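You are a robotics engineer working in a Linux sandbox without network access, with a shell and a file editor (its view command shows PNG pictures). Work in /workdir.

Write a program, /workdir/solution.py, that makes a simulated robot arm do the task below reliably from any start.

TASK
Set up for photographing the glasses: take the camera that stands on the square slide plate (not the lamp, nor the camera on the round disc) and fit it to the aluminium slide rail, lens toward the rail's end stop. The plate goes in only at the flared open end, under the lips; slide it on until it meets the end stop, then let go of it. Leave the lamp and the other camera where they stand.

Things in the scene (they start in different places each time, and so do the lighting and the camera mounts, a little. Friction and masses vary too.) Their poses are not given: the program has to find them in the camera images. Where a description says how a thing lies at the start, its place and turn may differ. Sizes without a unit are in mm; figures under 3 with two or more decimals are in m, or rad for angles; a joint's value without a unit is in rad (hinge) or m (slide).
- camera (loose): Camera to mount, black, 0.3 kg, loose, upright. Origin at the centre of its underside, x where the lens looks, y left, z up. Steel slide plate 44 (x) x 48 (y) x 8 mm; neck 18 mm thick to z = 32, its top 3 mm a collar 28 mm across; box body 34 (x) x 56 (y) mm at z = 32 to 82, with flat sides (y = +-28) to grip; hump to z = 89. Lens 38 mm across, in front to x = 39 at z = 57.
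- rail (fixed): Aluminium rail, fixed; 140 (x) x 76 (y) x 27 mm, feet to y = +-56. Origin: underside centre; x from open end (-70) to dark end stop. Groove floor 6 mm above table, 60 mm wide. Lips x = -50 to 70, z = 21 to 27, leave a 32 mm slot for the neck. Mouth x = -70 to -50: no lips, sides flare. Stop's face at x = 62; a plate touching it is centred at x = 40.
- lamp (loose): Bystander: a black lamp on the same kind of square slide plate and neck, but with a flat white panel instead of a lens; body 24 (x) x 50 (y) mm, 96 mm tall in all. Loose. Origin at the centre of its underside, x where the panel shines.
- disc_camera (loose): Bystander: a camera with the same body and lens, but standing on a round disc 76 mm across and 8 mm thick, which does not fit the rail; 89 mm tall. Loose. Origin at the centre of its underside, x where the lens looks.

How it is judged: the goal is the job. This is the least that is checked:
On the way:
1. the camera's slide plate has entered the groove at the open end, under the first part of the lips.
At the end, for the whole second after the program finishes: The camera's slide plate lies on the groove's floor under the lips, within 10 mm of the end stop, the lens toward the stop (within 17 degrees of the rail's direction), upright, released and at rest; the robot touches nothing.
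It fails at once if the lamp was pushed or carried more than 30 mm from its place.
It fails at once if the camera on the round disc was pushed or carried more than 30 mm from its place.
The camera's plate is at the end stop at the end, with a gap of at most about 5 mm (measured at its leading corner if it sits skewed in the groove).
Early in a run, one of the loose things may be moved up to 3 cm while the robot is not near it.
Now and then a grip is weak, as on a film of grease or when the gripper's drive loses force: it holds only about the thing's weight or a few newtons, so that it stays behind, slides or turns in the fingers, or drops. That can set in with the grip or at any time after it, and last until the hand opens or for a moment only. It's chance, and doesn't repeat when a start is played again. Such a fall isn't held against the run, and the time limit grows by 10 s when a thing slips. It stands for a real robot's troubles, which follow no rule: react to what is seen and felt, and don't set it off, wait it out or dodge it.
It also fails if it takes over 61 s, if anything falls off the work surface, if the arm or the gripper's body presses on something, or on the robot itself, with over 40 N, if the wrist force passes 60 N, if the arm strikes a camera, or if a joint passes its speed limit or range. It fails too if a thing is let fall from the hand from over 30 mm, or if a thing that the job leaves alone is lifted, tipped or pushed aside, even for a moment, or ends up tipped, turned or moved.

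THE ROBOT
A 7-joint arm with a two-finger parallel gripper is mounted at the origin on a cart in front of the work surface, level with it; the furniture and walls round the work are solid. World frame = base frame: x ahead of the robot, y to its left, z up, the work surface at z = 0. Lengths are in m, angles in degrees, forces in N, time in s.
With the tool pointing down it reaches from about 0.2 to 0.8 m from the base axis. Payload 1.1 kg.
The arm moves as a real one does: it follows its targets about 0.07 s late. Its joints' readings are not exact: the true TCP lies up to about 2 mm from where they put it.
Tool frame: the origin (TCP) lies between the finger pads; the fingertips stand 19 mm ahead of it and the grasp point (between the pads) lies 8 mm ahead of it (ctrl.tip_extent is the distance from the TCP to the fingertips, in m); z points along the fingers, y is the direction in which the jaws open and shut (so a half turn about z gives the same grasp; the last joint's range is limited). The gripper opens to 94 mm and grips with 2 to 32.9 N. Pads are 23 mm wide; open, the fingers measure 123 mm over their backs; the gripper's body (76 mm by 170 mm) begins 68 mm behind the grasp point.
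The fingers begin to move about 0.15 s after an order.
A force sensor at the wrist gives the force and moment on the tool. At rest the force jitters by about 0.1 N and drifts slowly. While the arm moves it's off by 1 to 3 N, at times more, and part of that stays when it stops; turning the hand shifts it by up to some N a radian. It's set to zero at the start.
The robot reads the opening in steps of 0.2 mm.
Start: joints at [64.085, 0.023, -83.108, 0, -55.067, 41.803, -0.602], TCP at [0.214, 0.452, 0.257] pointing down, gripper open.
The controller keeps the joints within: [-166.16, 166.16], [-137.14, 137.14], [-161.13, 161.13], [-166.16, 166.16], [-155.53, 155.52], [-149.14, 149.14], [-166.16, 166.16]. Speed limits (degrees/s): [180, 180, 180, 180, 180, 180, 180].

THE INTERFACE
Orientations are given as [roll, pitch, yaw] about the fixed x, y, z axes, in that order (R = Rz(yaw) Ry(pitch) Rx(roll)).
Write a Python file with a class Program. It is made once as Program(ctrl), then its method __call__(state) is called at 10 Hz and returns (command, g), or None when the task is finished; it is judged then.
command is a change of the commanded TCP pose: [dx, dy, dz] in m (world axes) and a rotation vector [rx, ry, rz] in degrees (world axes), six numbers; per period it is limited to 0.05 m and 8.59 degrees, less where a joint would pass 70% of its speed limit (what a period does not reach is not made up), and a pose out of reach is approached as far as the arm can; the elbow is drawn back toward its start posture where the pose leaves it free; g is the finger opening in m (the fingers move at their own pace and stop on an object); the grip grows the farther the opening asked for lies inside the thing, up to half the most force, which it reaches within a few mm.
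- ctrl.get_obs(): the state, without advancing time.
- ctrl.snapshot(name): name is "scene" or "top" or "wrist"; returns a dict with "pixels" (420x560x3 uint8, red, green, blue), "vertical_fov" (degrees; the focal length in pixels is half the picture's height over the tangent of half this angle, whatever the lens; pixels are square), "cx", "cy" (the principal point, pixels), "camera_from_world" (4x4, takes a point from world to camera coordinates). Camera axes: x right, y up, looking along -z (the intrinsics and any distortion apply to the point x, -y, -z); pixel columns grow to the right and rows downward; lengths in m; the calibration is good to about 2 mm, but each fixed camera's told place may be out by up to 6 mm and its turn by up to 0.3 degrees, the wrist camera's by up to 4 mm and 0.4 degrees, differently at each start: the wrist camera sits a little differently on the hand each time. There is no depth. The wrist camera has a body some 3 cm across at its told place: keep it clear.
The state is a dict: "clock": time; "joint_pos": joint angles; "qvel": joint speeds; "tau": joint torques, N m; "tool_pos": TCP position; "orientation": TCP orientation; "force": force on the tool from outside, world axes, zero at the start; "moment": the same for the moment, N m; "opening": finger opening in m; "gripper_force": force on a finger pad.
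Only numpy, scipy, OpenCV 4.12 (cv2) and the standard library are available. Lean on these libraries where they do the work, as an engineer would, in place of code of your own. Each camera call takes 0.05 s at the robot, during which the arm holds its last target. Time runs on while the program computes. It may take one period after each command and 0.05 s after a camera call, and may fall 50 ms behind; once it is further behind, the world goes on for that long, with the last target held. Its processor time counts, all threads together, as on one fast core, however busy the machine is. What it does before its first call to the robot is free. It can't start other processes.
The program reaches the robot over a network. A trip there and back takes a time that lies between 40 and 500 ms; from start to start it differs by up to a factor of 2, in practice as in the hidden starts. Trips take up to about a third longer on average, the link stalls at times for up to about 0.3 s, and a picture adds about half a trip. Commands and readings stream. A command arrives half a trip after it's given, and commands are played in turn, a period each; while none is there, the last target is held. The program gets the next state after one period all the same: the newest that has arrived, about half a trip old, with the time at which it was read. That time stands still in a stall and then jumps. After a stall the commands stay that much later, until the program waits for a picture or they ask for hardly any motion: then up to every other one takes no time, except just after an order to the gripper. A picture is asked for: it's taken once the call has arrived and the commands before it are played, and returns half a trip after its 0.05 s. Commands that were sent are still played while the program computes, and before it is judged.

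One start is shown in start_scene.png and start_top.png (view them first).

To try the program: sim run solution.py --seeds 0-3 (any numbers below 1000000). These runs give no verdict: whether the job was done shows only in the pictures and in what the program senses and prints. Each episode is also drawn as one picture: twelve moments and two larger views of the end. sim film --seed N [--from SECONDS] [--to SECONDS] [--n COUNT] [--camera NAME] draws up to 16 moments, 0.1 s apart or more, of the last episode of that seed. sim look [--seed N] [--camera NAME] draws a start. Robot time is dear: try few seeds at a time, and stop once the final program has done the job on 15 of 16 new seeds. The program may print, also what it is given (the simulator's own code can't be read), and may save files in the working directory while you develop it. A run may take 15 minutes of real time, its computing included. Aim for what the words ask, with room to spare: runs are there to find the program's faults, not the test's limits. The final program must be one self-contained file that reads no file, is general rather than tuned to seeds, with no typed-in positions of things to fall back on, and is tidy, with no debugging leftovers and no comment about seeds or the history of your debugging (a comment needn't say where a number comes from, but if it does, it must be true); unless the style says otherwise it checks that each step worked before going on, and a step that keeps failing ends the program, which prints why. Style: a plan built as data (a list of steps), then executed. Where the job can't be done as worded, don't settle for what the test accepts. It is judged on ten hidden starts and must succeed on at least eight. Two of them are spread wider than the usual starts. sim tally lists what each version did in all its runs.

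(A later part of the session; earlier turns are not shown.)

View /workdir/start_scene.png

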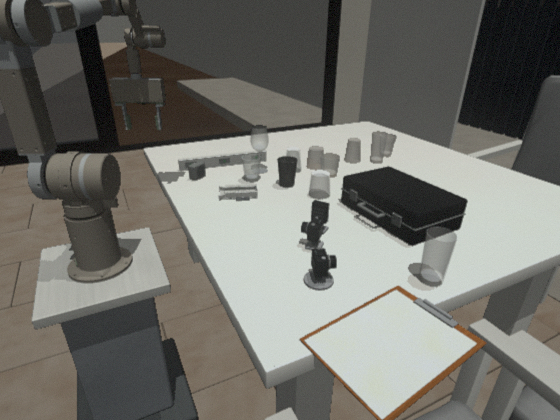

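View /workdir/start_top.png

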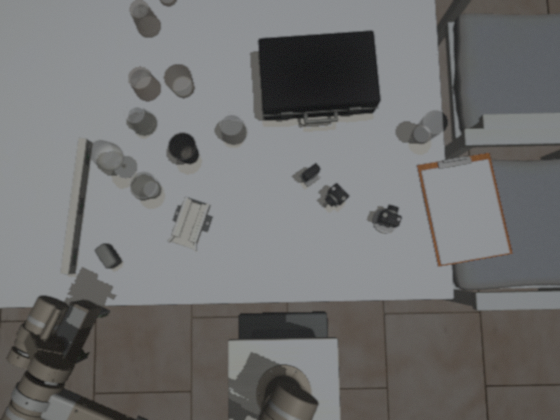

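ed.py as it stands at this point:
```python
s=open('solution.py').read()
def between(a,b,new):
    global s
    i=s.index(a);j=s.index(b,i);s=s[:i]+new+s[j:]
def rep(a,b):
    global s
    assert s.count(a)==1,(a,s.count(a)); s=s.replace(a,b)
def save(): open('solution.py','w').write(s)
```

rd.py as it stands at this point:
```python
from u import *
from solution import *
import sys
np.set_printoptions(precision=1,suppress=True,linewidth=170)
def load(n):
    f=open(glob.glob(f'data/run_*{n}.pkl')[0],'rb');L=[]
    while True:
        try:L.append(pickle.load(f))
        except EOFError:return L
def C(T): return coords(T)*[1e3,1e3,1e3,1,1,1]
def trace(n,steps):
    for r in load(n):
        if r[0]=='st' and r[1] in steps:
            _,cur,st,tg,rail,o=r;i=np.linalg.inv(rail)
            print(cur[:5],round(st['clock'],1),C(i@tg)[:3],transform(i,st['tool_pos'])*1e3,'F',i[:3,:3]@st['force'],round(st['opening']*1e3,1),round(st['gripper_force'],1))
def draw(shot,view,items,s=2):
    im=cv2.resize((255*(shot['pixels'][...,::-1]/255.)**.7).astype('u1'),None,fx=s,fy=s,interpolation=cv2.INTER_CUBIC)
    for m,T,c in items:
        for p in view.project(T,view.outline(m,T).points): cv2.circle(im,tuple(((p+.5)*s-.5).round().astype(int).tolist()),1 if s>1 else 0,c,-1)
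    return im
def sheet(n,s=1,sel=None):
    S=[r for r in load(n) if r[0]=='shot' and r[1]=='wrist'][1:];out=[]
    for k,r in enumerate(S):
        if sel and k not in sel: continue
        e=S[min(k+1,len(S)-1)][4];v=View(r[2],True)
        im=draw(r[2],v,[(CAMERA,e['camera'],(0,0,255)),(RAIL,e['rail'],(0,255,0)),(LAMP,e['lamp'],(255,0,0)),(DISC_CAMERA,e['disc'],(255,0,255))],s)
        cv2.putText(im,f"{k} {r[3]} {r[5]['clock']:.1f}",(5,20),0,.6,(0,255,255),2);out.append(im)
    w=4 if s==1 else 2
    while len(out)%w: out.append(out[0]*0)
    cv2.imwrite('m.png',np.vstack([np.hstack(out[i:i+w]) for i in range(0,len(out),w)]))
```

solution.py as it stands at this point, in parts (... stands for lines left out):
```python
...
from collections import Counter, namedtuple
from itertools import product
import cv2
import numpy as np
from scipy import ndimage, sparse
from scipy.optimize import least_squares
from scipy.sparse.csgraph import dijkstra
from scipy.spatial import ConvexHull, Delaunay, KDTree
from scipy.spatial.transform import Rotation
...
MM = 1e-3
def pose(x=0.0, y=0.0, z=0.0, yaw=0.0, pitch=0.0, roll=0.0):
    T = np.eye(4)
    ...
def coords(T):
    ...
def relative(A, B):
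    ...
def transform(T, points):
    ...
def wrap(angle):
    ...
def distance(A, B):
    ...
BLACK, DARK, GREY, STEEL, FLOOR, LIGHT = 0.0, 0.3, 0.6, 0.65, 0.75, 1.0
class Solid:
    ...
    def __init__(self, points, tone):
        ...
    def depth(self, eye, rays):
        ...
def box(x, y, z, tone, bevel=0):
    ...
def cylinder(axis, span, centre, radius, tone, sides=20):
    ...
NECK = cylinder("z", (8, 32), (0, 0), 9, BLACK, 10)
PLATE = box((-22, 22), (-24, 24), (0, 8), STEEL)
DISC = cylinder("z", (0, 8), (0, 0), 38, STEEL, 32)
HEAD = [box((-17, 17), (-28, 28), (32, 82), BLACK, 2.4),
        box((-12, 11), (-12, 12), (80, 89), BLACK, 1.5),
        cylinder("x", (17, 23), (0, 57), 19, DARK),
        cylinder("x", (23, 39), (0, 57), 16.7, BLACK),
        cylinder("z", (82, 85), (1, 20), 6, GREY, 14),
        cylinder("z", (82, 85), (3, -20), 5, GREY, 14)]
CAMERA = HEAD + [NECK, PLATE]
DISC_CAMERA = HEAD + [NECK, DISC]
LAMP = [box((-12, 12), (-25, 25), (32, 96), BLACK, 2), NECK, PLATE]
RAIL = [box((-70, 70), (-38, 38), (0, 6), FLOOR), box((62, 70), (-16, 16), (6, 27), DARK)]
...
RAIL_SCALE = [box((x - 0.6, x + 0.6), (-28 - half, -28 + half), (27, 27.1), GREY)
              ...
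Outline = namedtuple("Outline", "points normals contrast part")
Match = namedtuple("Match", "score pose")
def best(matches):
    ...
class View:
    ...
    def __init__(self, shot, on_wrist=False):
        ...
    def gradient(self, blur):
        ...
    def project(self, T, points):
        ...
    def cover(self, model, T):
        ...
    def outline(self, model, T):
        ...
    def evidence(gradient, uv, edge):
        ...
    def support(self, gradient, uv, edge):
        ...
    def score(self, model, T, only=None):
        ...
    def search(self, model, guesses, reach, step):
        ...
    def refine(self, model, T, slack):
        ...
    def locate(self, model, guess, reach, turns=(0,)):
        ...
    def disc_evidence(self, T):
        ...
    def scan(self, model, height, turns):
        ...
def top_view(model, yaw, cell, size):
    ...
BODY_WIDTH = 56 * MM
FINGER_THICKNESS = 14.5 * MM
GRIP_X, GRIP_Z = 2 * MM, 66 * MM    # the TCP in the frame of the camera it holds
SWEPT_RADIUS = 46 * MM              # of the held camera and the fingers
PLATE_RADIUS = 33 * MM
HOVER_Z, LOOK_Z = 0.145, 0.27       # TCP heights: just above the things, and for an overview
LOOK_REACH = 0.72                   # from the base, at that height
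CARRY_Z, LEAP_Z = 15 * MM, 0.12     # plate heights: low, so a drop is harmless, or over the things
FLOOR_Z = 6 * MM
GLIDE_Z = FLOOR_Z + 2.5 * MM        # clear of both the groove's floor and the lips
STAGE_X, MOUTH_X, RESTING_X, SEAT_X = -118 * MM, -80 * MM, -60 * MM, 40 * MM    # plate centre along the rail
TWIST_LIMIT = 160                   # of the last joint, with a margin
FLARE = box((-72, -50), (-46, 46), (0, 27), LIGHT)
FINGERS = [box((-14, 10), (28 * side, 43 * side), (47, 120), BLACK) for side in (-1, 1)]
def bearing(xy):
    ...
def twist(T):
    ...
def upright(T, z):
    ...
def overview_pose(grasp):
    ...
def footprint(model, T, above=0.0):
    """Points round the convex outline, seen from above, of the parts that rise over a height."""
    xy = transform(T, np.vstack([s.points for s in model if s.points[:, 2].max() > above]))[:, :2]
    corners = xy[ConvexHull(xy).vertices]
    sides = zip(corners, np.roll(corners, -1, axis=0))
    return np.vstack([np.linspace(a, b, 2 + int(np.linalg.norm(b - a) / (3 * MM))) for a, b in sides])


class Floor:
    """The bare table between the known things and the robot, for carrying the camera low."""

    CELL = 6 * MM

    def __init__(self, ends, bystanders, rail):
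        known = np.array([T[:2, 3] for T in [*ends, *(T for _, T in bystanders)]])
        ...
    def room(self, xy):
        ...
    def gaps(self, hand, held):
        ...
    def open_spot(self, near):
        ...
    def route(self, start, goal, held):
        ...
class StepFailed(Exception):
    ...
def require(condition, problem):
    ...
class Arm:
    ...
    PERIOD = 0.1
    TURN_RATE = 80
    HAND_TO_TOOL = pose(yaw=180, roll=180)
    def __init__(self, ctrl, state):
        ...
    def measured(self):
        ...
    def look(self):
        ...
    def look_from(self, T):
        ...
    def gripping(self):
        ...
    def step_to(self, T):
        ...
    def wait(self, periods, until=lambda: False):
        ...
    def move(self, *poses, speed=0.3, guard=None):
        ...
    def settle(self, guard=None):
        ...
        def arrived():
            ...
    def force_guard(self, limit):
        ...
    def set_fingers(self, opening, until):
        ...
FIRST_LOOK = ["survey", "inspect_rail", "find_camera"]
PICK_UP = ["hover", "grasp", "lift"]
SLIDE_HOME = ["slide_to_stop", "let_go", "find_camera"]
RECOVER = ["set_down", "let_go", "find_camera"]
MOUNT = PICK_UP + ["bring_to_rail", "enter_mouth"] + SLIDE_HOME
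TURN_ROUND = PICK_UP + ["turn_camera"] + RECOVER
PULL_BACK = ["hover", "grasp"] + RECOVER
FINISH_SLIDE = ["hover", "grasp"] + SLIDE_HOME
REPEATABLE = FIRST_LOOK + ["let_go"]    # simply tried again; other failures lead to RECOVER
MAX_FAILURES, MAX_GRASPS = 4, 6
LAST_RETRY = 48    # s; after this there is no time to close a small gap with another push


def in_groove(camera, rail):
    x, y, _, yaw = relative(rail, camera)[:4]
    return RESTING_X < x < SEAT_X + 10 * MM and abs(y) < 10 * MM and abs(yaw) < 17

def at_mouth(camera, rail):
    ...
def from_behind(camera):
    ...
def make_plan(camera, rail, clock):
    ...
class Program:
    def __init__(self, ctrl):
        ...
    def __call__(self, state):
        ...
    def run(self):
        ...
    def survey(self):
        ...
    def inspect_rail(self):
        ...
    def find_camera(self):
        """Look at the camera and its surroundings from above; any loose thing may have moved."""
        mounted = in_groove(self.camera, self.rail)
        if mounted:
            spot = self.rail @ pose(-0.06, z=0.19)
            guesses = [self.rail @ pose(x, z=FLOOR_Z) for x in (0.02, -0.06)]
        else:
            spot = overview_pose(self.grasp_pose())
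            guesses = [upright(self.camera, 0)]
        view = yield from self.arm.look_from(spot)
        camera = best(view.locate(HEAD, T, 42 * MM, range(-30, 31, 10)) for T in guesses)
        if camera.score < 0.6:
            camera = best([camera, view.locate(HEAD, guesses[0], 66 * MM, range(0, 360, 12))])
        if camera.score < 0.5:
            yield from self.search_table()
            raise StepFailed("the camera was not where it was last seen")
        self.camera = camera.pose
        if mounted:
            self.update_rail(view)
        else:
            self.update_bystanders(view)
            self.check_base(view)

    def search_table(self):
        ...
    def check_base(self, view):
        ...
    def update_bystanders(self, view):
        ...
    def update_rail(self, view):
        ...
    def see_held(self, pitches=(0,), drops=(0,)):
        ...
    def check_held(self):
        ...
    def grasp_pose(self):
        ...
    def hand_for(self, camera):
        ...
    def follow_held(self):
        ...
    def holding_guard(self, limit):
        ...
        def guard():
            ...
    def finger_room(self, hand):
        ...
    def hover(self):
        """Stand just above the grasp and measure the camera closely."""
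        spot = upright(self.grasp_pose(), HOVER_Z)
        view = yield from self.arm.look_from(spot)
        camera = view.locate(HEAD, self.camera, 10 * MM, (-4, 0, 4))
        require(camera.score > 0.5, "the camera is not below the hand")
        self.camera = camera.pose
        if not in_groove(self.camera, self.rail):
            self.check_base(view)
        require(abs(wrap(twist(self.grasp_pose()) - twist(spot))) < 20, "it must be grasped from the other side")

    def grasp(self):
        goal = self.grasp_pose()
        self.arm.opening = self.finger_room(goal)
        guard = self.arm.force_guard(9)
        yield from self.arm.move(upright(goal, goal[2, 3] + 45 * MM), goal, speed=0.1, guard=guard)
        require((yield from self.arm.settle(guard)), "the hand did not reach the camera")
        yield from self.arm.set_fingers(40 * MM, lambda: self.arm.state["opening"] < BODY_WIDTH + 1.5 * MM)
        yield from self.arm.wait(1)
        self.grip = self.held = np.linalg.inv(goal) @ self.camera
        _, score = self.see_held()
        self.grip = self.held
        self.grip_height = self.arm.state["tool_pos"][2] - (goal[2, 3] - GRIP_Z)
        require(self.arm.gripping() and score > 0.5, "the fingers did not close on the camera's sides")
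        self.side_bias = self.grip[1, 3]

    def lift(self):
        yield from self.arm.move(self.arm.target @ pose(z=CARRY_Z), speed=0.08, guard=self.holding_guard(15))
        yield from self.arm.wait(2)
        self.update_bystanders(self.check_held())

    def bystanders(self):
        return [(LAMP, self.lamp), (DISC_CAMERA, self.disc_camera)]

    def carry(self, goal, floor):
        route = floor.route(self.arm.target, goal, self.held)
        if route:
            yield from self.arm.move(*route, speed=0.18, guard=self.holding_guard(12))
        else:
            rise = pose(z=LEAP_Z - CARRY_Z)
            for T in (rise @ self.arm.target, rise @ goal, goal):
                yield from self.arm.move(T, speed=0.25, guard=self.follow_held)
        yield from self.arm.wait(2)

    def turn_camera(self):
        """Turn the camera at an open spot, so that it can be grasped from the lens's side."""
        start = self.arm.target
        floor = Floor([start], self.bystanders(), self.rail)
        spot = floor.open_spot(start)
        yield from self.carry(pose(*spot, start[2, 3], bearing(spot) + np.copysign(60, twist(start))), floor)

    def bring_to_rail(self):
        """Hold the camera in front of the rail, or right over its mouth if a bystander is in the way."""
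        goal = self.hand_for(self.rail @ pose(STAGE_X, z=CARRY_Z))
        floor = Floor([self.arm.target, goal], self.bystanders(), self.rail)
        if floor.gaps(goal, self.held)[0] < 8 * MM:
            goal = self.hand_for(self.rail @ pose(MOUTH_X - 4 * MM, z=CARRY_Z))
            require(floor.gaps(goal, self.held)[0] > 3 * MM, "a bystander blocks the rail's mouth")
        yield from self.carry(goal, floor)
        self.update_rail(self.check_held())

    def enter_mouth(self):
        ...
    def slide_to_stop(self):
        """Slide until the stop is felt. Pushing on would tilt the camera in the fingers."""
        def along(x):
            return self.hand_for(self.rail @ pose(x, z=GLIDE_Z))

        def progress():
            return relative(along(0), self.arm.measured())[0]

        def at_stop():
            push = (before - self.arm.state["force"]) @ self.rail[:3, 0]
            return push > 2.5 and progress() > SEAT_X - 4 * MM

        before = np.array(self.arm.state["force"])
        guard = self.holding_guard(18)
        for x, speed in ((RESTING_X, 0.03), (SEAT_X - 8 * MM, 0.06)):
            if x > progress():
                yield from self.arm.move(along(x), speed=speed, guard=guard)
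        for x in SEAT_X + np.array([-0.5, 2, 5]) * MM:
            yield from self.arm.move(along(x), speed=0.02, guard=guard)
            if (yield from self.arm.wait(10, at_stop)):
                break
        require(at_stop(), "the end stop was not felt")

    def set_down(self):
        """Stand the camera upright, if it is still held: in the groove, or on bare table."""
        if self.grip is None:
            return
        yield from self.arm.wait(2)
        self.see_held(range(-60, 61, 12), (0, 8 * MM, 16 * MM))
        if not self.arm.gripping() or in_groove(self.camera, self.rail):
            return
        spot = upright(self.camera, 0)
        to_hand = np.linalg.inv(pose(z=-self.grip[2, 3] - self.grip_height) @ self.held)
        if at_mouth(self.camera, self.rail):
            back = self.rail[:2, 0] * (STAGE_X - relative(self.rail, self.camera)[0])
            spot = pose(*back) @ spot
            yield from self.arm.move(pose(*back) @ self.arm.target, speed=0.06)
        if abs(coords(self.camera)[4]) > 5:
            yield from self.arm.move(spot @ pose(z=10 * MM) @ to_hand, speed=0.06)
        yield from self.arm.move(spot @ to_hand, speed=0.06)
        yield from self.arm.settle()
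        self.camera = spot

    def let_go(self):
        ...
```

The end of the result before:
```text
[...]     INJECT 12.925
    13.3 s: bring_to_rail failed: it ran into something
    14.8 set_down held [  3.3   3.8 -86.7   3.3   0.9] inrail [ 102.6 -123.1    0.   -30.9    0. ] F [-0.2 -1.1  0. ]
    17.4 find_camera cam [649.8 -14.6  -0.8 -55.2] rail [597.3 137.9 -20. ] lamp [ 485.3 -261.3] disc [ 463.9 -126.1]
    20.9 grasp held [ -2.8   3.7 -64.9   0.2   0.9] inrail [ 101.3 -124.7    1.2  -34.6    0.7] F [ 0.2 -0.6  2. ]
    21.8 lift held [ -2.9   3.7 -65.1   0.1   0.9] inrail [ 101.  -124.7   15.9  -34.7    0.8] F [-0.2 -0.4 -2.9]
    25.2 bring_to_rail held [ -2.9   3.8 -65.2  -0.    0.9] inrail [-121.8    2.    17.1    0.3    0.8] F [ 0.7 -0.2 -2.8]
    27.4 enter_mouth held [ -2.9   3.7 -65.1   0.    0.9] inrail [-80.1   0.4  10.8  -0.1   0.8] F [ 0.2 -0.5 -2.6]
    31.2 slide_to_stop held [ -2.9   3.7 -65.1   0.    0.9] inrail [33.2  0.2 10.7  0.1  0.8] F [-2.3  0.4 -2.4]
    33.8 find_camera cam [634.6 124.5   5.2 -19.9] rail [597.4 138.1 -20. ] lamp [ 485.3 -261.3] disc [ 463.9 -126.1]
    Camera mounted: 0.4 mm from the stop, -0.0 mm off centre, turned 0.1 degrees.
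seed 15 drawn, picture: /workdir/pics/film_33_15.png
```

```bash
cd /workdir; python3 -c "
from rd import *
trace('26205',['slide_to_stop','set_down'])" | awk '$2>39' | awk 'NR<12 || NR>22'
```

```text
slide 39.4 [-48.3   0.9  72.2] [-53.8   1.   72.4] F [ 0.  -0.3 -0.8] 56.0 16.0
slide 39.5 [-42.4   0.9  72.4] [-53.8   1.   72.4] F [-0.6  0.2 -0.3] 56.0 16.0
slide 39.6 [-36.5   0.9  72.6] [-53.2   1.4  72.3] F [-1.7 -1.7  6. ] 55.8 16.0
slide 39.7 [-30.6   0.9  72.8] [-50.2   2.   72.3] F [-1.2 -0.5  4.5] 55.8 16.0
slide 39.8 [-24.7   0.9  73. ] [-44.    1.8  72.3] F [-0.8  0.1  2.2] 55.8 16.0
slide 39.9 [-18.8   0.9  73.2] [-37.5   1.7  72.3] F [-0.6 -0.1  0.8] 55.8 16.0
slide 40.0 [-12.9   0.9  73.3] [-31.4   1.8  72.3] F [-0.9  0.8 -1. ] 55.8 16.0
slide 40.1 [-7.   0.9 73.5] [-25.5   1.8  72.3] F [-0.4  0.9 -3.4] 55.8 16.0
slide 40.2 [-1.1  0.9 73.7] [-19.5   1.8  72.6] F [-0.7  0.2 -5.3] 55.8 16.0
slide 40.3 [ 4.8  0.9 73.9] [-13.2   1.5  73.3] F [-0.2  0.6 -3.4] 55.8 16.0
slide 40.4 [10.7  0.9 74.1] [-7.1  1.3 73.9] F [-0.   0.6 -4.5] 55.8 16.0
slide 41.6 [41.7  0.9 74.9] [40.2  1.  75.8] F [-0.   0.2 -4.1] 55.8 16.0
slide 41.7 [41.7  0.9 74.9] [41.5  1.  75.7] F [ 0.4 -0.1 -4.3] 55.8 16.0
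slide 41.8 [41.7  0.9 74.9] [42.1  1.1 75.7] F [-0.4  0.  -3.9] 55.8 16.0
slide 41.9 [41.7  0.9 74.9] [42.1  1.1 75.6] F [-0.4  0.1 -4.2] 55.8 16.0
slide 42.0 [41.7  0.9 74.9] [42.1  1.1 75.6] F [-0.4  0.1 -4.2] 55.8 16.0
slide 42.1 [41.7  0.9 74.9] [42.1  1.1 75.6] F [-0.4  0.1 -4.1] 55.8 16.0
slide 42.2 [41.7  0.9 74.9] [42.1  1.1 75.6] F [-0.4  0.  -4.2] 55.8 16.0
slide 42.3 [41.7  0.9 74.9] [42.1  1.1 75.6] F [-0.4  0.1 -4.1] 55.8 16.0
slide 42.4 [41.7  0.9 74.9] [42.1  1.1 75.6] F [-0.4 -0.  -4.1] 55.8 16.0
slide 42.5 [41.7  0.9 74.9] [42.1  1.1 75.6] F [-0.3  0.1 -4.2] 55.8 16.0
slide 42.6 [42.2  0.9 74.9] [42.1  1.1 75.6] F [-0.2  0.  -4.2] 55.8 16.0
slide 42.7 [43.   0.9 74.9] [42.1  1.1 75.6] F [-0.4  0.1 -4.2] 55.8 16.0
slide 42.8 [43.8  0.9 74.9] [42.2  1.  75.7] F [-1.1 -0.2 -5.2] 55.8 16.0
slide 42.9 [44.2  0.9 74.9] [43.   0.6 76.4] F [-0.7 -0.5 -4.2] 55.8 16.0
slide 43.0 [44.2  0.9 74.9] [43.5  0.3 76.1] F [-1.2 -0.2 -4.2] 55.8 16.0
slide 43.1 [44.2  0.9 74.9] [44.4  0.6 75.8] F [-1.1 -0.1 -4.4] 55.8 16.0
slide 43.2 [44.2  0.9 74.9] [44.9  0.9 75.7] F [-0.8 -0.1 -4.2] 55.8 16.0
slide 43.3 [44.2  0.9 74.9] [45.   0.9 75.7] F [-1.  -0.2 -4.2] 55.8 16.0
slide 43.4 [44.2  0.9 74.9] [45.   0.9 75.7] F [-0.8 -0.1 -4.2] 55.8 16.0
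slide 43.5 [44.2  0.9 74.9] [45.   0.9 75.7] F [-0.9 -0.2 -4.2] 55.8 16.0
slide 43.6 [44.2  0.9 74.9] [45.   0.9 75.7] F [-0.8 -0.2 -4.2] 55.8 16.0
slide 43.7 [44.2  0.9 74.9] [45.   0.9 75.7] F [-0.7 -0.3 -4.2] 55.8 16.0
slide 43.8 [44.2  0.9 74.9] [44.9  1.  75.7] F [-0.   0.2 -4.3] 55.8 16.0
slide 43.9 [44.2  0.9 74.9] [44.9  1.  75.7] F [-0.1  0.  -4.2] 55.8 16.0
slide 44.0 [44.7  0.9 74.9] [44.8  1.1 75.7] F [-0.1 -0.1 -4.4] 55.8 16.0
slide 44.1 [45.7  0.9 74.9] [44.7  1.1 75.6] F [-0.2 -0.2 -4.2] 55.8 16.0
slide 44.2 [46.7  0.9 74.9] [44.7  1.1 75.6] F [-0.1 -0.1 -4.3] 55.8 16.0
slide 44.3 [47.2  0.9 74.9] [45.2  0.8 76.1] F [-1.5  0.3 -3.5] 55.8 16.0
slide 44.4 [47.2  0.9 74.9] [45.7  0.5 76. ] F [-1.1 -0.5 -4.2] 55.8 16.0
slide 44.5 [47.2  0.9 74.9] [46.6  1.  75.7] F [-0.5  0.3 -4.2] 55.8 16.0
slide 44.6 [47.2  0.9 74.9] [47.1  1.3 75.6] F [-0.7  0.4 -4.7] 55.8 16.0
slide 44.7 [47.2  0.9 74.9] [47.1  1.4 75.5] F [-0.7  0.1 -4.5] 55.8 16.0
slide 44.8 [47.2  0.9 74.9] [47.1  1.4 75.5] F [-0.8  0.1 -4.4] 55.8 16.0
slide 44.9 [47.2  0.9 74.9] [47.1  1.4 75.5] F [-0.7  0.1 -4.3] 55.8 16.0
slide 45.0 [47.2  0.9 74.9] [47.1  1.4 75.5] F [-0.6 -0.  -4.4] 55.8 16.0
slide 45.1 [47.2  0.9 74.9] [47.1  1.4 75.5] F [-0.7  0.1 -4.4] 55.8 16.0
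slide 45.2 [47.2  0.9 74.9] [47.1  1.4 75.5] F [-0.6  0.1 -4.4] 55.8 16.0
slide 45.3 [47.2  0.9 74.9] [47.1  1.4 75.5] F [-0.7  0.2 -4.3] 55.8 16.0
set_d 45.4 [47.2  0.9 74.9] [47.1  1.4 75.5] F [-0.5  0.  -4.6] 55.8 16.0
set_d 45.5 [47.2  0.9 74.9] [47.1  1.4 75.5] F [-0.5  0.1 -4.5] 55.8 16.0
```

```bash
cd /workdir; python3 - <<'E'
from ed import *
between("        for x in SEAT_X + np.array","    def set_down(",'''        yield from self.arm.move(along(SEAT_X - 0.5 * MM), speed=0.02, guard=guard)
        if (yield from self.arm.wait(10, at_stop)):
            return
        _, score = self.see_held((-10, 0, 10))    # it may lag behind in the fingers
        require(score > 0.5, "the camera has slipped out of place")
        yield from self.arm.move(along(SEAT_X + 1 * MM), speed=0.02, guard=guard)
        require((yield from self.arm.wait(10, at_stop)), "the end stop was not felt")

''')
rep("LAST_RETRY = 48","LAST_RETRY = 50")
rep('''            self.check_base(view)
        require(abs(wrap''','''            self.check_base(view)
            self.update_bystanders(view)
        require(abs(wrap''')
rep("class Floor:","class FreeSpace:")
import ed
ed.s=ed.s.replace("floor = Floor(","space = FreeSpace(").replace("floor.gaps","space.gaps").replace("floor.route","space.route").replace("floor.open_spot","space.open_spot").replace("goal, floor)","goal, space)").replace("), floor)","), space)")
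save()
E
sed -i 's/Floor(/FreeSpace(/' t3.py; sed -n '185,720p' solution.py; awk 'length>115' solution.py
```

```text
    def evidence(gradient, uv, edge):
        """Edge strength across the outline at uv[:, i], less any that runs along it."""
        g = cv2.remap(gradient, uv.astype(np.float32), None, cv2.INTER_LINEAR)
        nx, ny = edge.normals.astype(np.float32).T
        return g[..., 0] * nx + g[..., 1] * ny - 0.7 * np.abs(g[..., 0] * ny - g[..., 1] * nx)

    def support(self, gradient, uv, edge):
        """Share of the outline that the picture bears out, for each placing uv[k]."""
        strength = self.evidence(gradient, uv, edge) / (0.7 * edge.contrast).astype(np.float32)
        return np.tanh(np.maximum(strength, 0)) @ edge.contrast / edge.contrast.sum()

    def score(self, model, T, only=None):
        """Support of a model at T, or of one of its parts; 0 if too little is in view."""
        edge = self.outline(model, T)
        if only is not None:
            edge = Outline(*(a[edge.part == model.index(only)] for a in edge))
        if len(edge.points) < 8:
            return 0.0
        return self.support(self.sharp, self.project(T, edge.points)[None], edge)[0]

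    def search(self, model, guesses, reach, step):
        """The best of the guessed poses, each shifted up to `reach` over the table."""
        span = np.arange(-round(reach / step), round(reach / step) + 1) * step
        shifts = np.array(list(product(span, span)))
        matches = [Match(0.0, guesses[0])]
        for T in guesses:
            edge = self.outline(model, T)
            if len(edge.points) < 25:
                continue
            uv = self.project(T, edge.points)
            per_metre = [(self.project(pose(*d) @ T, edge.points) - uv) / MM for d in ((MM, 0), (0, MM))]
            scores = self.support(self.soft, uv + np.tensordot(shifts, per_metre, 1), edge)
            matches.append(Match(scores.max(), pose(*shifts[scores.argmax()]) @ T))
        return best(matches)

    def refine(self, model, T, slack):
        """Fit the outline to the nearest edges; slack is the expected error of each coordinate."""
        slack = np.array(slack, float)
        free = np.flatnonzero(slack)
        scales = np.eye(6)[free] * slack
        x = np.zeros(len(free))
        for reach in (5, 3, 2) if self.on_wrist else (2, 1.5):
            now = T @ pose(*x @ scales)
            edge = self.outline(model, now)
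            if len(edge.points) < 25:
                return Match(0.0, T)
            offsets = np.arange(-reach, reach + 0.01, 0.25)[:, None]
            uv = self.project(now, edge.points)
            strength = self.evidence(self.sharp, uv + offsets[..., None] * edge.normals, edge)
            peak = np.argmax(strength * (1 - 0.4 * (offsets / reach) ** 2), axis=0)
            weight = np.sqrt(np.tanh(np.maximum(strength.max(0), 0) / 0.3))
            slopes = np.column_stack([
                ((self.project(T @ pose(*(x + 0.01 * d) @ scales), edge.points) - uv) * edge.normals).sum(1) / 0.01
                for d in np.eye(len(x))])
            A = np.vstack([slopes * weight[:, None], 2 * np.eye(len(x))])
            b = np.r_[(slopes @ x + offsets[peak, 0]) * weight, np.zeros(len(x))]
            x = least_squares(lambda p: A @ p - b, x, lambda p: A.copy(), loss="soft_l1",
                              f_scale=0.4, max_nfev=12).x
        T = T @ pose(*x @ scales)
        return Match(self.score(model, T), T)

    def locate(self, model, guess, reach, turns=(0,)):
        """Find a model that stands on the table near a guessed pose."""
        step = 2 * MM if reach < 20 * MM else 3 * MM
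        found = self.search(model, [guess @ pose(yaw=a) for a in turns], reach, step)
        return self.refine(model, found.pose, [5 * MM, 5 * MM, 3 * MM * self.on_wrist, 8, 0, 0])

    def disc_evidence(self, T):
        """Positive if the camera at T seems to stand on the disc, negative if on the plate."""
        return self.score(DISC_CAMERA, T, DISC) - self.score(CAMERA, T, PLATE)

    def scan(self, model, height, turns):
        """Find the best few places of a model anywhere in reach, in a view from above."""
        cell = 3 * MM
        half = int(max(np.abs(s.points[:, :2]).max() for s in model) / cell) + 3
        size = 2 * half + 1
        x, y = np.meshgrid(np.arange(0.24, 0.92, cell), np.arange(-0.55, 0.55, cell))
        uv = self.project(pose(z=height), np.dstack([x, y, 0 * x])).astype(np.float32)
        plan = cv2.remap(self.grey, uv, None, cv2.INTER_LINEAR, borderMode=cv2.BORDER_REPLICATE)
        yaws = np.arange(0, 360, 10)
        scores = np.array([cv2.matchTemplate(plan, top_view(model, yaw, cell, size), cv2.TM_CCOEFF_NORMED)
                           for yaw in yaws])
        spread = np.sqrt(np.maximum(cv2.blur(plan ** 2, (size, size)) - cv2.blur(plan, (size, size)) ** 2, 0))
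        likeness = scores.max(0) * np.tanh(spread / 0.05)[half:-half, half:-half]    # bare table doesn't count
        peaks = np.argwhere(likeness == ndimage.maximum_filter(likeness, 21))
        matches = []
        for i, j in sorted(peaks, key=lambda p: -likeness[tuple(p)])[:6]:
            middle = i + half, j + half
            guess = pose(x[middle], y[middle], 0, yaws[scores[:, i, j].argmax()])
            matches.append(self.locate(model, guess, 14 * MM, turns))
        return sorted(matches, key=lambda m: -m.score)


def top_view(model, yaw, cell, size):
    """A model's tones as seen from straight above."""
    image = np.full((4 * size, 4 * size), LIGHT, np.float32)
    for solid in sorted(model, key=lambda s: s.points[:, 2].max()):
        xy = transform(pose(yaw=yaw), solid.points)[:, :2] / cell * 4 + 2 * size - 0.5
        cv2.fillConvexPoly(image, cv2.convexHull(xy.round().astype(np.int32)), solid.tone)
    return cv2.GaussianBlur(cv2.resize(image, (size, size), interpolation=cv2.INTER_AREA), (0, 0), 0.7)


# ---------------------------------------------------------------- geometry of the job

BODY_WIDTH = 56 * MM
FINGER_THICKNESS = 14.5 * MM
GRIP_X, GRIP_Z = 2 * MM, 66 * MM    # the TCP in the frame of the camera it holds
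SWEPT_RADIUS = 46 * MM              # of the held camera and the fingers
PLATE_RADIUS = 33 * MM
HOVER_Z, LOOK_Z = 0.145, 0.27       # TCP heights: just above the things, and for an overview
LOOK_REACH = 0.72                   # from the base, at that height
CARRY_Z, LEAP_Z = 15 * MM, 0.12     # plate heights: low, so a drop is harmless, or over the things
FLOOR_Z = 6 * MM
GLIDE_Z = FLOOR_Z + 2.5 * MM        # clear of both the groove's floor and the lips
STAGE_X, MOUTH_X, RESTING_X, SEAT_X = -118 * MM, -80 * MM, -60 * MM, 40 * MM    # plate centre along the rail
TWIST_LIMIT = 160                   # of the last joint, with a margin
FLARE = box((-72, -50), (-46, 46), (0, 27), LIGHT)
FINGERS = [box((-14, 10), (28 * side, 43 * side), (47, 120), BLACK) for side in (-1, 1)]


def bearing(xy):
    return np.degrees(np.arctan2(xy[..., 1], xy[..., 0]))


def twist(T):
    """About the last joint's angle (negated) when the hand has pose T."""
    return wrap(coords(T)[3] - bearing(T[:2, 3]))


def upright(T, z):
    x, y, _, yaw = coords(T)[:4]
    return pose(x, y, z, yaw)


def overview_pose(grasp):
    """A hand pose above a grasp from which the wrist camera sees its surroundings."""
    spot = upright(grasp, LOOK_Z) @ pose(-0.04)
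    xy = spot[:2, 3] * min(1, LOOK_REACH / np.linalg.norm(spot[:2, 3]))
    return pose(*xy, LOOK_Z, bearing(xy) + twist(grasp))


def footprint(model, T, above=0.0):
    """Points round the convex outline, seen from above, of the parts that rise over a height."""
    xy = transform(T, np.vstack([s.points for s in model if s.points[:, 2].max() > above]))[:, :2]
    corners = xy[ConvexHull(xy).vertices]
    sides = zip(corners, np.roll(corners, -1, axis=0))
    return np.vstack([np.linspace(a, b, 2 + int(np.linalg.norm(b - a) / (3 * MM))) for a, b in sides])


class FreeSpace:
    """The bare table between the known things and the robot, for carrying the camera low."""

    CELL = 6 * MM

    def __init__(self, ends, bystanders, rail):
        known = np.array([T[:2, 3] for T in [*ends, *(T for _, T in bystanders)]])
        nearer = np.c_[np.maximum(known[:, 0] - 0.15, 0.33), known[:, 1]]
        area = np.vstack([p + d for p in np.vstack([known, nearer]) for d in product((-0.03, 0.03), repeat=2)])
        nodes = np.array(list(product(*(np.arange(a, b, self.CELL) for a, b in zip(area.min(0), area.max(0))))))
        self.nodes = nodes[Delaunay(area).find_simplex(nodes) >= 0]
        self.things = KDTree(np.vstack([footprint(*b) for b in bystanders]))
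        self.rail = KDTree(np.vstack([footprint([part], rail) for part in RAIL + [FLARE]]))
        self.load, self.plate = (np.pad(footprint(model, np.eye(4)), ((0, 0), (0, 1)))
                                 for model in (CAMERA + FINGERS, [PLATE]))
        self.under_rail = Delaunay(footprint(RAIL[:1], rail))

    def room(self, xy):
        """The clearance of the held camera at these places, whichever way it is turned."""
        to_rail = self.rail.query(xy)[0] * (self.under_rail.find_simplex(xy) < 0)
        return np.minimum(self.things.query(xy)[0] - SWEPT_RADIUS, to_rail - PLATE_RADIUS)

    def gaps(self, hand, held):
        """The held camera's distances from the bystanders and from the rail."""
        return [obstacle.query(transform(hand @ held, points)[:, :2])[0].min()
                for obstacle, points in ((self.things, self.load), (self.rail, self.plate))]

    def open_spot(self, near):
        """The closest place with room to turn the camera and grasp it again."""
        shortfall = np.maximum(30 * MM - self.room(self.nodes), 0)
        return self.nodes[np.argmin(np.linalg.norm(self.nodes - near[:2, 3], axis=1) + 10 * shortfall)]

    def route(self, start, goal, held):
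        """Hand poses that lead round the bystanders and the rail; None if there is no safe way."""
        nodes, ends = self.nodes, np.array([start[:2, 3], goal[:2, 3]])
        cost = 1 + (np.maximum(0.05 - self.room(nodes), 0) / 0.015) ** 3
        tree = KDTree(nodes)
        i, j = tree.query_pairs(2.3 * self.CELL, output_type="ndarray").T
        weights = np.linalg.norm(nodes[i] - nodes[j], axis=1) * (cost[i] + cost[j])
        graph = sparse.csr_matrix((weights, (i, j)), shape=(len(nodes),) * 2)
        first, last = tree.query(ends)[1]
        toward_goal = dijkstra(graph, directed=False, indices=last, return_predecessors=True)[1]
        chain = [first]
        while chain[-1] != last:
            chain.append(toward_goal[chain[-1]])
        xy = np.vstack([ends[0], nodes[chain[1:-1]], ends[1]])
        xy[1:-1] = ndimage.uniform_filter1d(xy, 3, axis=0)[1:-1]

        turning = np.r_[0, np.cumsum(np.clip(self.room(xy[1:]) / 0.02, 1e-3, 1))]    # turn where there is room
        twists = np.interp(turning, (0, turning[-1]), (twist(start), twist(goal)))
        route = [pose(*p, goal[2, 3], bearing(p) + a) for p, a in zip(xy, twists)]
        gaps = [min(self.gaps(T, held)) for T in route]
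        return route[1:] if min(gaps) > np.clip(gaps[0] - 3 * MM, 3 * MM, 12 * MM) else None


# ---------------------------------------------------------------- the arm

class StepFailed(Exception):
    pass


def require(condition, problem):
    if not condition:
        raise StepFailed(problem)


class Arm:
    """Streams hand motions. The hand's frame: at the TCP, z up, x toward the wrist camera."""

    PERIOD = 0.1
    TURN_RATE = 80
    HAND_TO_TOOL = pose(yaw=180, roll=180)

    def __init__(self, ctrl, state):
        self.ctrl, self.state = ctrl, state
        self.home = self.target = self.measured()
        self.opening = state["opening"]
        self.wrist_mount = None

    def measured(self):
        return pose(*self.state["tool_pos"], *self.state["orientation"][::-1]) @ self.HAND_TO_TOOL

    def look(self):
        """A wrist picture, and where the hand was for it. The first must be taken at rest."""
        view = View(self.ctrl.snapshot("wrist"), on_wrist=True)
        self.state = self.ctrl.get_obs()
        if self.wrist_mount is None:
            self.wrist_mount = view.from_world @ self.measured()
        return view, np.linalg.inv(view.from_world) @ self.wrist_mount

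    def look_from(self, T):
        """Move to a pose and take a wrist picture there."""
        yield from self.move(T, speed=0.35)
        yield from self.wait(1)
        view, hand = self.look()
        if np.linalg.norm(relative(T, hand)[:3]) > 10 * MM and not (yield from self.settle()):
            self.target = self.measured()    # the controller cut the motion short
        return view

    def gripping(self):
        return abs(self.state["opening"] - BODY_WIDTH) < 3 * MM

    def step_to(self, T):
        turn = Rotation.from_matrix(T[:3, :3] @ self.target[:3, :3].T).as_rotvec(degrees=True)
        command = np.r_[T[:3, 3] - self.target[:3, 3], turn]
        self.target = T
        yield command, self.opening

    def wait(self, periods, until=lambda: False):
        """Hold still for some periods, or until a condition is met; returns whether it was."""
        for _ in range(periods):
            if until():
                break
            yield from self.step_to(self.target)
        return until()

    def move(self, *poses, speed=0.3, guard=None):
        """Move smoothly through hand poses, turning the way that the last joint allows."""
        poses = [self.target, *poses]
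        require(all(abs(twist(T)) < TWIST_LIMIT + 4 for T in poses[1:]), "the wrist can't turn that far")
        path = np.array([coords(T) for T in poses])
        turns = np.array([twist(T) for T in poses])
        path[:, 3] = turns + bearing(path)
        legs = np.diff(path, axis=0)
        rotation = np.hypot(np.maximum(np.abs(legs[:, 3]), np.abs(np.diff(turns))), legs[:, 4])
        durations = np.maximum(np.linalg.norm(legs[:, :3], axis=1) / speed, rotation / self.TURN_RATE)
        times = np.r_[0, np.cumsum(durations + 1e-6)]
        path[:, 3] = turns
        ticks = np.linspace(0, times[-1], int(times[-1] / self.PERIOD) + 2)
        samples = np.column_stack([np.interp(ticks, times, c) for c in path.T])
        ramp = 5 if speed > 0.12 else 3
        samples = np.pad(samples, ((ramp // 2,) * 2, (0, 0)), mode="edge")
        for sample in ndimage.uniform_filter1d(samples, ramp, axis=0, mode="nearest")[1:]:
            if guard:
                guard()
            sample[3] += bearing(sample)
            yield from self.step_to(pose(*sample))

    def settle(self, guard=None):
        """Wait until the arm has come to rest at its target."""
        def arrived():
            if guard:
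                guard()
            error = relative(self.target, self.measured())
            return np.linalg.norm(error[:3]) < 2.5 * MM and np.abs(self.state["qvel"]).max() < 1.5

        return (yield from self.wait(14, arrived))

    def force_guard(self, limit):
        """A guard that fails the step when the force changes by more than a limit."""
        before = np.array(self.state["force"])
        return lambda: require(np.linalg.norm(self.state["force"] - before) < limit, "it ran into something")

    def set_fingers(self, opening, until):
        self.opening = opening
        return (yield from self.wait(25, until))


# ---------------------------------------------------------------- the plan

# Each step is the name of a method of Program.
FIRST_LOOK = ["survey", "inspect_rail", "find_camera"]
PICK_UP = ["hover", "grasp", "lift"]
SLIDE_HOME = ["slide_to_stop", "let_go", "find_camera"]
RECOVER = ["set_down", "let_go", "find_camera"]
MOUNT = PICK_UP + ["bring_to_rail", "enter_mouth"] + SLIDE_HOME
TURN_ROUND = PICK_UP + ["turn_camera"] + RECOVER
PULL_BACK = ["hover", "grasp"] + RECOVER
FINISH_SLIDE = ["hover", "grasp"] + SLIDE_HOME
REPEATABLE = FIRST_LOOK + ["let_go"]    # simply tried again; other failures lead to RECOVER
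MAX_FAILURES, MAX_GRASPS = 4, 6
LAST_RETRY = 50    # s; after this there is no time to close a small gap with another push


def in_groove(camera, rail):
    x, y, _, yaw = relative(rail, camera)[:4]
    return RESTING_X < x < SEAT_X + 10 * MM and abs(y) < 10 * MM and abs(yaw) < 17


def at_mouth(camera, rail):
    """Whether the plate rests on the rail's open end without having gone in."""
    x, y = relative(rail, camera)[:2]
    return -100 * MM < x < 0 and abs(y) < 40 * MM and not in_groove(camera, rail)


def from_behind(camera):
    """Whether the wrist's range rules out a grasp with the wrist camera on the lens's side."""
    return abs(twist(camera)) > TWIST_LIMIT - 2


def make_plan(camera, rail, clock):
    """The steps that remain, given where the camera stands; none once it is seated."""
    if in_groove(camera, rail):
        tolerance = 2.5 * MM if clock < LAST_RETRY else 4.5 * MM
        return [] if SEAT_X - relative(rail, camera)[0] < tolerance else FINISH_SLIDE
    if at_mouth(camera, rail):
        return PULL_BACK
    return TURN_ROUND if from_behind(camera) else MOUNT


class Program:
    def __init__(self, ctrl):
        self.ctrl = ctrl
        self.arm = None
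        self.rail = self.camera = self.disc_camera = self.lamp = None    # world poses
        self.scene_bias = None   # how far the scene camera sees things from where the top one does
        self.grip = None         # the camera in the hand's frame when grasped; None while not held
        self.held = None         # the same, as last seen
        self.grip_height = 0.0   # of the TCP over the plate's underside when grasped
        self.side_bias = 0.0     # how far to the left of the jaws' middle the wrist camera sees it
        self.commands = self.run()

    def __call__(self, state):
        self.arm = self.arm or Arm(self.ctrl, state)
        self.arm.state = state
        return next(self.commands, None)

    def run(self):
        plan, failures, grasps = list(FIRST_LOOK), Counter(), 0
        while plan:
            step = plan.pop(0)
            grasps += step == "grasp"
            if grasps > MAX_GRASPS:
                print("Giving up: the camera is still not seated after repeated tries.")
                return
            try:
                yield from getattr(self, step)()
            except StepFailed as problem:
                print(f"{self.arm.state['clock']:.1f} s: {step} failed: {problem}")
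                failures[step] += 1
                if failures[step] == MAX_FAILURES:
                    print(f"Giving up: {step} keeps failing.")
                    return
                plan = [step] + plan if step in REPEATABLE else list(RECOVER)
            plan = plan or list(make_plan(self.camera, self.rail, self.arm.state["clock"]))
        x, y, _, yaw = relative(self.rail, self.camera)[:4]
        print(f"Camera mounted: {(SEAT_X - x) / MM:.1f} mm from the stop, "
              f"{y / MM:.1f} mm off centre, turned {yaw:.1f} degrees.")

    # ------------------------------------------------------------ looking

    def survey(self):
        """Find all four things roughly with the fixed cameras."""
        top, scene = (View(self.ctrl.snapshot(name)) for name in ("top", "scene"))
        self.arm.look()
        rail = top.scan(RAIL, 8 * MM, (0, 180))[0]
        require(rail.score > 0.25, "the rail is not in sight")
        cameras = top.scan(CAMERA, 70 * MM, range(0, 360, 20))
        cameras = cameras[:1] + [m for m in cameras if distance(m.pose, cameras[0].pose) > 0.05][:1]
        require(len(cameras) == 2 and cameras[1].score > 0.35, "the two cameras are not in sight")
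        lamps = [m for m in top.scan(LAMP, 80 * MM, (-15, 0, 15))
                 if all(distance(m.pose, c.pose) > 0.05 for c in cameras)]
        require(lamps and lamps[0].score > 0.35, "the lamp is not in sight")
        from_side = [scene.locate(HEAD, m.pose, 22 * MM) for m in cameras]
        order = np.argsort([scene.disc_evidence(m.pose) for m in from_side])
        self.camera, self.disc_camera = (cameras[k].pose for k in order)
        self.rail, self.lamp = rail.pose, lamps[0].pose
        clearest = np.argmax([m.score for m in from_side])
        self.scene_bias = pose(*(from_side[clearest].pose - cameras[clearest].pose)[:2, 3])
        yield from self.arm.wait(1)

    def inspect_rail(self):
        view = yield from self.arm.look_from(self.rail @ pose(-0.06, z=0.24))
        rail = view.locate(RAIL + RAIL_SCALE, self.rail, 24 * MM, (-6, 0, 6, 174, 180, 186))
        require(rail.score > 0.35, "the rail is not where it seemed to be")
        self.rail = upright(rail.pose, 0)

    def find_camera(self):
        """Look at the camera and its surroundings from above; any loose thing may have moved."""
        mounted = in_groove(self.camera, self.rail)
        if mounted:
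            spot = self.rail @ pose(-0.06, z=0.19)
            guesses = [self.rail @ pose(x, z=FLOOR_Z) for x in (0.02, -0.06)]
        else:
            spot = overview_pose(self.grasp_pose())
            guesses = [upright(self.camera, 0)]
        view = yield from self.arm.look_from(spot)
        camera = best(view.locate(HEAD, T, 42 * MM, range(-30, 31, 10)) for T in guesses)
        if camera.score < 0.6:
            camera = best([camera, view.locate(HEAD, guesses[0], 66 * MM, range(0, 360, 12))])
        if camera.score < 0.5:
            yield from self.search_table()
            raise StepFailed("the camera was not where it was last seen")
        self.camera = camera.pose
        if mounted:
            self.update_rail(view)
        else:
            self.update_bystanders(view)
            self.check_base(view)

    def search_table(self):
        """Move out of the top camera's way and look for the camera everywhere."""
        yield from self.arm.move(upright(self.arm.target, LOOK_Z), self.arm.home, speed=0.35)
        matches = View(self.ctrl.snapshot("top")).scan(CAMERA, 70 * MM, range(0, 360, 20))
        matches = [m for m in matches if all(distance(m.pose, T) > 0.05 for _, T in self.bystanders())]
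        require(matches and matches[0].score > 0.4, "no upright camera is in sight; it may have fallen over")
        self.camera = matches[0].pose

    def check_base(self, view):
        if view.disc_evidence(self.camera) > 0.35 and view.score(DISC_CAMERA, self.camera, DISC) > 0.45:
            self.camera, self.disc_camera = self.disc_camera, self.camera
            raise StepFailed("this camera stands on the disc")

    def update_bystanders(self, view):
        """Measure them in the wrist picture, or else see from the side whether they have moved."""
        view.cover(HEAD, self.camera)
        scene = None
        for name, model in (("disc_camera", DISC_CAMERA), ("lamp", LAMP)):
            guess, turns = upright(getattr(self, name), 0), (0, -10, 10, -20, 20)
            match = view.locate(model, guess, 39 * MM, turns)
            if match.score < 0.55 or len(view.outline(model, match.pose).points) < 50:
                scene = scene or View(self.ctrl.snapshot("scene"))
                match = scene.locate(model, self.scene_bias @ guess, 36 * MM, turns)
                unmoved = scene.locate(model, self.scene_bias @ guess, 4 * MM)
                if match.score < max(0.55, unmoved.score + 0.1):
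                    continue
                match = Match(match.score, np.linalg.inv(self.scene_bias) @ match.pose)
            if distance(match.pose, self.camera) > 0.055:
                setattr(self, name, match.pose)

    def update_rail(self, view):
        view.cover(HEAD, self.camera)
        rail = view.locate(RAIL + RAIL_SCALE, self.rail, 6 * MM, (-2, 0, 2))
        require(rail.score > 0.3, "the rail can't be made out")
        self.rail = upright(rail.pose, 0)

    def see_held(self, pitches=(0,), drops=(0,)):
        """Measure the camera's pose in the hand; returns the picture and the fit's score."""
        view, hand = self.arm.look()
        pivot = pose(GRIP_X, 0, GRIP_Z - 8 * MM)
        guesses = [hand @ self.grip @ pose(z=-drop) @ pivot @ pose(pitch=pitch) @ np.linalg.inv(pivot)
                   for pitch, drop in product(pitches, drops)]
        rough = sorted((view.search(CAMERA, [g], 12 * MM, 2 * MM) for g in guesses), key=lambda m: -m.score)
        match = best(view.refine(CAMERA, m.pose, [5 * MM, 5 * MM, 6 * MM, 3, 8, 0]) for m in rough[:4])
        if match.score > 0.5:
            self.camera, self.held = match.pose, np.linalg.inv(hand) @ match.pose
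        return view, match.score

    def check_held(self):
        """See that the camera still sits in the fingers as it was grasped."""
        view, score = self.see_held()
        require(score > 0.5 and self.arm.gripping(), "the camera has slipped out of place")
        x, _, z, _, pitch, _ = relative(self.grip, self.held)
        require(abs(x) < 6 * MM and abs(z) < 3 * MM and abs(pitch) < 3.5,
                f"the camera has slipped {np.hypot(x, z) / MM:.0f} mm and {abs(pitch):.0f} degrees")
        return view

    # ------------------------------------------------------------ handling

    def grasp_pose(self):
        reverse = 180 * from_behind(self.camera)
        z = GRIP_Z + FLOOR_Z * in_groove(self.camera, self.rail)
        return upright(self.camera, z) @ pose(GRIP_X, yaw=reverse) @ pose(y=-self.side_bias)

    def hand_for(self, camera):
        """The hand pose that puts the held camera, taken to be upright, at a pose."""
        x, y, _, yaw = coords(self.held @ pose(z=GRIP_Z - 8 * MM))[:4]
        drop = self.grip_height + (self.grip - self.held)[2, 3]
        return camera @ np.linalg.inv(pose(x, y, -drop, 180 * round(yaw / 180)))

    def follow_held(self):
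        """A guard that tracks the held camera and fails the step when it is lost."""
        require(self.arm.gripping(), "the camera has left the fingers")
        self.camera = self.arm.measured() @ self.held

    def holding_guard(self, limit):
        """A guard that also fails the step when the grip weakens or an obstacle is met."""
        force_guard = self.arm.force_guard(limit)

        def guard():
            self.follow_held()
            require(self.arm.state["gripper_force"] > 8, "the grip has gone weak")
            force_guard()

        return guard

    def finger_room(self, hand):
        """An opening that shares the space beside the fingers between the camera and its neighbours."""
        around = np.vstack([footprint(model, np.linalg.inv(hand) @ T, above=40 * MM)
                            for model, T in self.bystanders()])
        free = np.abs(around[np.abs(around[:, 0]) < 18 * MM, 1]).min(initial=1) - FINGER_THICKNESS
        return np.clip(free + BODY_WIDTH / 2, 66 * MM, 86 * MM)

    def hover(self):
        """Stand just above the grasp and measure the camera closely."""
        spot = upright(self.grasp_pose(), HOVER_Z)
        view = yield from self.arm.look_from(spot)
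```

```bash
cd /workdir; python3 - <<'E'
from ed import *
rep("        reverse = 180 * from_behind(self.camera)\n","")
rep("pose(GRIP_X, yaw=reverse)","pose(GRIP_X, yaw=180 * self.reversed)")
rep("            spot = overview_pose(","            self.reversed = from_behind(self.camera)\n            spot = overview_pose(")
rep("        self.camera = camera.pose\n        if mounted:","        self.camera, self.reversed = camera.pose, from_behind(camera.pose)\n        if mounted:")
between("        require(abs(wrap(twist(self.grasp_pose())","\n    def grasp(","")
rep("        spot = upright(self.grasp_pose(), HOVER_Z)\n        view = yield from self.arm.look_from(spot)","        view = yield from self.arm.look_from(upright(self.grasp_pose(), HOVER_Z))")
rep("        self.grip = None         #","        self.reversed = False    # whether the next grasp has the wrist camera behind the camera\n        self.grip = None         #")
rep("        self.scene_bias = None ","        self.rail_guesses = []   # from the top camera, the likeliest first\n        self.scene_bias = None ")
rep('''        rail = top.scan(RAIL, 8 * MM, (0, 180))[0]
        require(rail.score > 0.25, "the rail is not in sight")
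''','''        self.rail_guesses = [m.pose for m in top.scan(RAIL, 8 * MM, (0, 180)) if m.score > 0.2]
        require(self.rail_guesses, "the rail is not in sight")
''')
rep("self.rail, self.lamp = rail.pose, lamps[0].pose","self.lamp = lamps[0].pose")
rep('''        view = yield from self.arm.look_from(self.rail @ pose(-0.06, z=0.24))
        rail = view.locate(RAIL + RAIL_SCALE, self.rail, 24''','''        guess = self.rail_guesses.pop(0)
        self.rail_guesses.append(guess)
        view = yield from self.arm.look_from(guess @ pose(-0.06, z=0.24))
        rail = view.locate(RAIL + RAIL_SCALE, guess, 24''')
rep("TURN_RATE = 80","TURN_RATE = 76")
between("        view, hand = self.look()\n        if np.linalg","    def gripping",'''        view, hand = self.look()
        error = relative(T, hand)
        if np.linalg.norm(error[:3]) > 10 * MM or np.abs(error[3:]).max() > 3:
            yield from self.wait(8)    # the controller may have cut the motion short
            self.target = self.measured()
        return view

''')
rep("np.maximum(known[:, 0] - 0.15, 0.33)","np.maximum(known[:, 0] - 0.15, self.NEAREST_X)")
rep("    CELL = 6 * MM\n","    CELL = 6 * MM\n    NEAREST_X = 0.33    # keeps away from the table's edge\n")
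rep('''    def check_base(self, view):
''','''    def check_base(self, view):
        """Confirm from close by that this is the camera on the plate, else swap the two."""
''')
rep("# ---------------------------------------------------------------- geometry of the job","# ---------------------------------------------------------------- geometry of the job")
save()
E
cat > t5.py <<'E'
from rd import *
import os
np.set_printoptions(precision=2)
seen=set()
for f in sorted(glob.glob('data/run_*'),key=os.path.getmtime):
    S=[r for r in load(f[9:-4]) if r[0]=='shot' and r[1]=='wrist'][1:];o=[]
    for k,r in enumerate(S[:-1]):
        e=S[k+1][4];v=View(r[2],True)
        if k==0: o.append(f"rail {v.locate(RAIL+RAIL_SCALE,e['rail'],.004).score:.2f}")
        if k in(1,2) and r[3] in('find_camera','hover'):
            m=v.locate(HEAD,e['camera'],.004);o.append(f"{r[3][:4]} {m.score:.2f} d{v.score(DISC_CAMERA,m.pose,DISC):.2f} p{v.score(CAMERA,m.pose,PLATE):.2f}")
            if k==1:
                m=v.locate(HEAD,e['disc'],.012);o.append(f"[DISC d{v.score(DISC_CAMERA,m.pose,DISC):.2f} p{v.score(CAMERA,m.pose,PLATE):.2f}]" if m.score>.55 else '[ ]')
        if r[3] in('bring_to_rail','enter_mouth','carry'):
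            T=r[4]['camera'];h=pose(*r[5]['tool_pos'],*r[5]['orientation'][::-1])@Arm.HAND_TO_TOOL
            m=v.refine(CAMERA,v.search(CAMERA,[h@r[4]['grip']],.012,.002).pose,[.005,.005,.006,3,8,0]);v.cover(HEAD,m.pose)
            o.append(f"{r[3][:3]} h{m.score:.2f} r{v.locate(RAIL+RAIL_SCALE,e['rail'],.004).score:.2f}")
    print(' '.join(o)[:170])
E
python3 t5.py
```

```text
rail 0.63 find 0.78 d0.19 p0.00 [DISC d0.66 p0.08] hove 0.79 d0.26 p0.63 car h0.82 r0.62 ent h0.82 r0.71
rail 0.70 find 0.91 d0.08 p0.31 [ ] hove 0.86 d0.06 p0.60 car h0.91 r0.64 ent h0.90 r0.68
rail 0.66 find 0.92 d0.29 p0.00 [DISC d0.69 p0.33] hove 0.92 d0.09 p0.67 bri h0.90 r0.61 ent h0.89 r0.70
rail 0.66 find 0.91 d0.25 p0.00 [ ] hove 0.91 d0.13 p0.48 bri h0.91 r0.67 ent h0.90 r0.74
rail 0.72 find 0.80 d0.06 p0.82 [DISC d0.80 p0.08] hove 0.79 d0.09 p0.79 bri h0.83 r0.68 ent h0.79 r0.74
rail 0.69 find 0.86 d0.10 p0.00 [DISC d0.67 p0.43] hove 0.82 d0.16 p0.79 bri h0.80 r0.59 ent h0.78 r0.67
rail 0.64 find 0.91 d0.45 p0.00 [DISC d0.89 p0.00] hove 0.88 d0.10 p0.00 bri h0.88 r0.65 ent h0.86 r0.72
rail 0.68 find 0.92 d0.10 p0.00 [DISC d0.41 p0.26] hove 0.91 d0.12 p0.49 bri h0.90 r0.61 ent h0.88 r0.72
rail 0.63 find 0.75 d0.24 p0.00 [ ] hove 0.73 d0.12 p0.78 bri h0.70 r0.62 ent h0.69 r0.72
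rail 0.66 find 0.85 d0.21 p0.00 [DISC d0.64 p0.27] hove 0.83 d0.21 p0.75 bri h0.85 r0.69 ent h0.81 r0.73
rail 0.72 find 0.91 d0.20 p0.00 [ ] hove 0.90 d0.09 p0.45 bri h0.81 r0.63 bri h0.91 r0.62 ent h0.85 r0.71
rail 0.65 find 0.93 d0.24 p0.00 [ ] hove 0.92 d0.09 p0.73 bri h0.92 r0.65 ent h0.63 r0.73 bri h0.91 r0.67 ent h0.91 r0.74
rail 0.65 find 0.78 d0.13 p0.00 [DISC d0.79 p0.05] hove 0.80 d0.10 p0.46 bri h0.80 r0.65 ent h0.77 r0.69
rail 0.66 find 0.85 d0.21 p0.00 [DISC d0.64 p0.27] hove 0.83 d0.21 p0.75 bri h0.59 r0.68 bri h0.84 r0.68 ent h0.81 r0.73
rail 0.70 find 0.92 d0.10 p0.00 [DISC d0.42 p0.26] hove 0.90 d0.12 p0.48 bri h0.90 r0.61 bri h0.89 r0.63 ent h0.88 r0.71
rail 0.48 find 0.67 d0.04 p0.56 [DISC d0.38 p0.20] hove 0.68 d0.05 p0.68 bri h0.75 r0.57 ent h0.71 r0.60
rail 0.49 find 0.67 d0.08 p0.57 [DISC d0.39 p0.15] hove 0.69 d0.07 p0.66 bri h0.74 r0.56 ent h0.71 r0.60
rail 0.65 find 0.84 d0.11 p0.00 [DISC d0.62 p0.15] hove 0.07 d0.04 p0.10 bri h0.79 r0.62 ent h0.76 r0.68
```

```bash
cd /workdir; python3 - <<'E'
from ed import *
rep("            self.update_bystanders(view)\n            self.check_base(view)\n\n    def search_table","            self.update_bystanders(view)\n\n    def search_table")
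rep("view.disc_evidence(self.camera) > 0.35 and view.score(DISC_CAMERA, self.camera, DISC) > 0.45","view.disc_evidence(self.camera) > 0.1 and view.score(DISC_CAMERA, self.camera, DISC) > 0.35")
save()
E
(cat solution.py; cat <<'E'
_S=Program.survey
def _s(s):
    yield from _S(s); s.camera,s.disc_camera=s.disc_camera,pose(-.0,.16)@s.camera
Program.survey=_s
E
cat dbgtail.py) > forced.py; sim run forced.py --seeds 16 | grep -v -E "let_go $|printed"
```

```text
seed 16: stopped at 1.67 s: the program stopped with an error, or used up its computing time (1.67 s, 0.47 s of it while the program computed)
  peaks (forces smoothed over 0.04 s; joint_speed as a share of its limit): {'wrist_N': 0.01, 'joint_speed': 0.0}
    Traceback (most recent call last):
      File "/workdir/forced.py", line 878, in __call__
        r=super().__call__(st); pickle.dump(('st',s.cur,st,s.arm.target,s.rail,s.arm.opening),s.f); s.f.flush(); return r
      File "/workdir/forced.py", line 554, in __call__
        return next(self.commands, None)
      File "/workdir/forced.py", line 565, in run
        yield from getattr(self, step)()
      File "/workdir/forced.py", line 873, in w
        if a in('survey','find_camera'): e=f'cam {_c(s.camera)[:4]} rail {_c(s.rail)[[0,1,3]]} lamp {_c(s.lamp)[:2]} disc {_c(s.disc_camera)[:2]}'
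                                                                          ~~^^^^^^^^
      File "/workdir/forced.py", line 858, in _c
        def _c(T): return coords(T)*[1e3,1e3,1e3,1,1,1]
                          ~~~~~~^^^
      File "/workdir/forced.py", line 35, in coords
        return np.r_[T[:3, 3], Rotation.from_matrix(T[:3, :3]).as_euler("xyz", degrees=True)[::-1]]
                     ~^^^^^^^
    TypeError: 'NoneType' object is not subscriptable
    /workdir/data/run_219776014204.pkl
seed 16 drawn, picture: /workdir/pics/film_34_16.png
1 run
```

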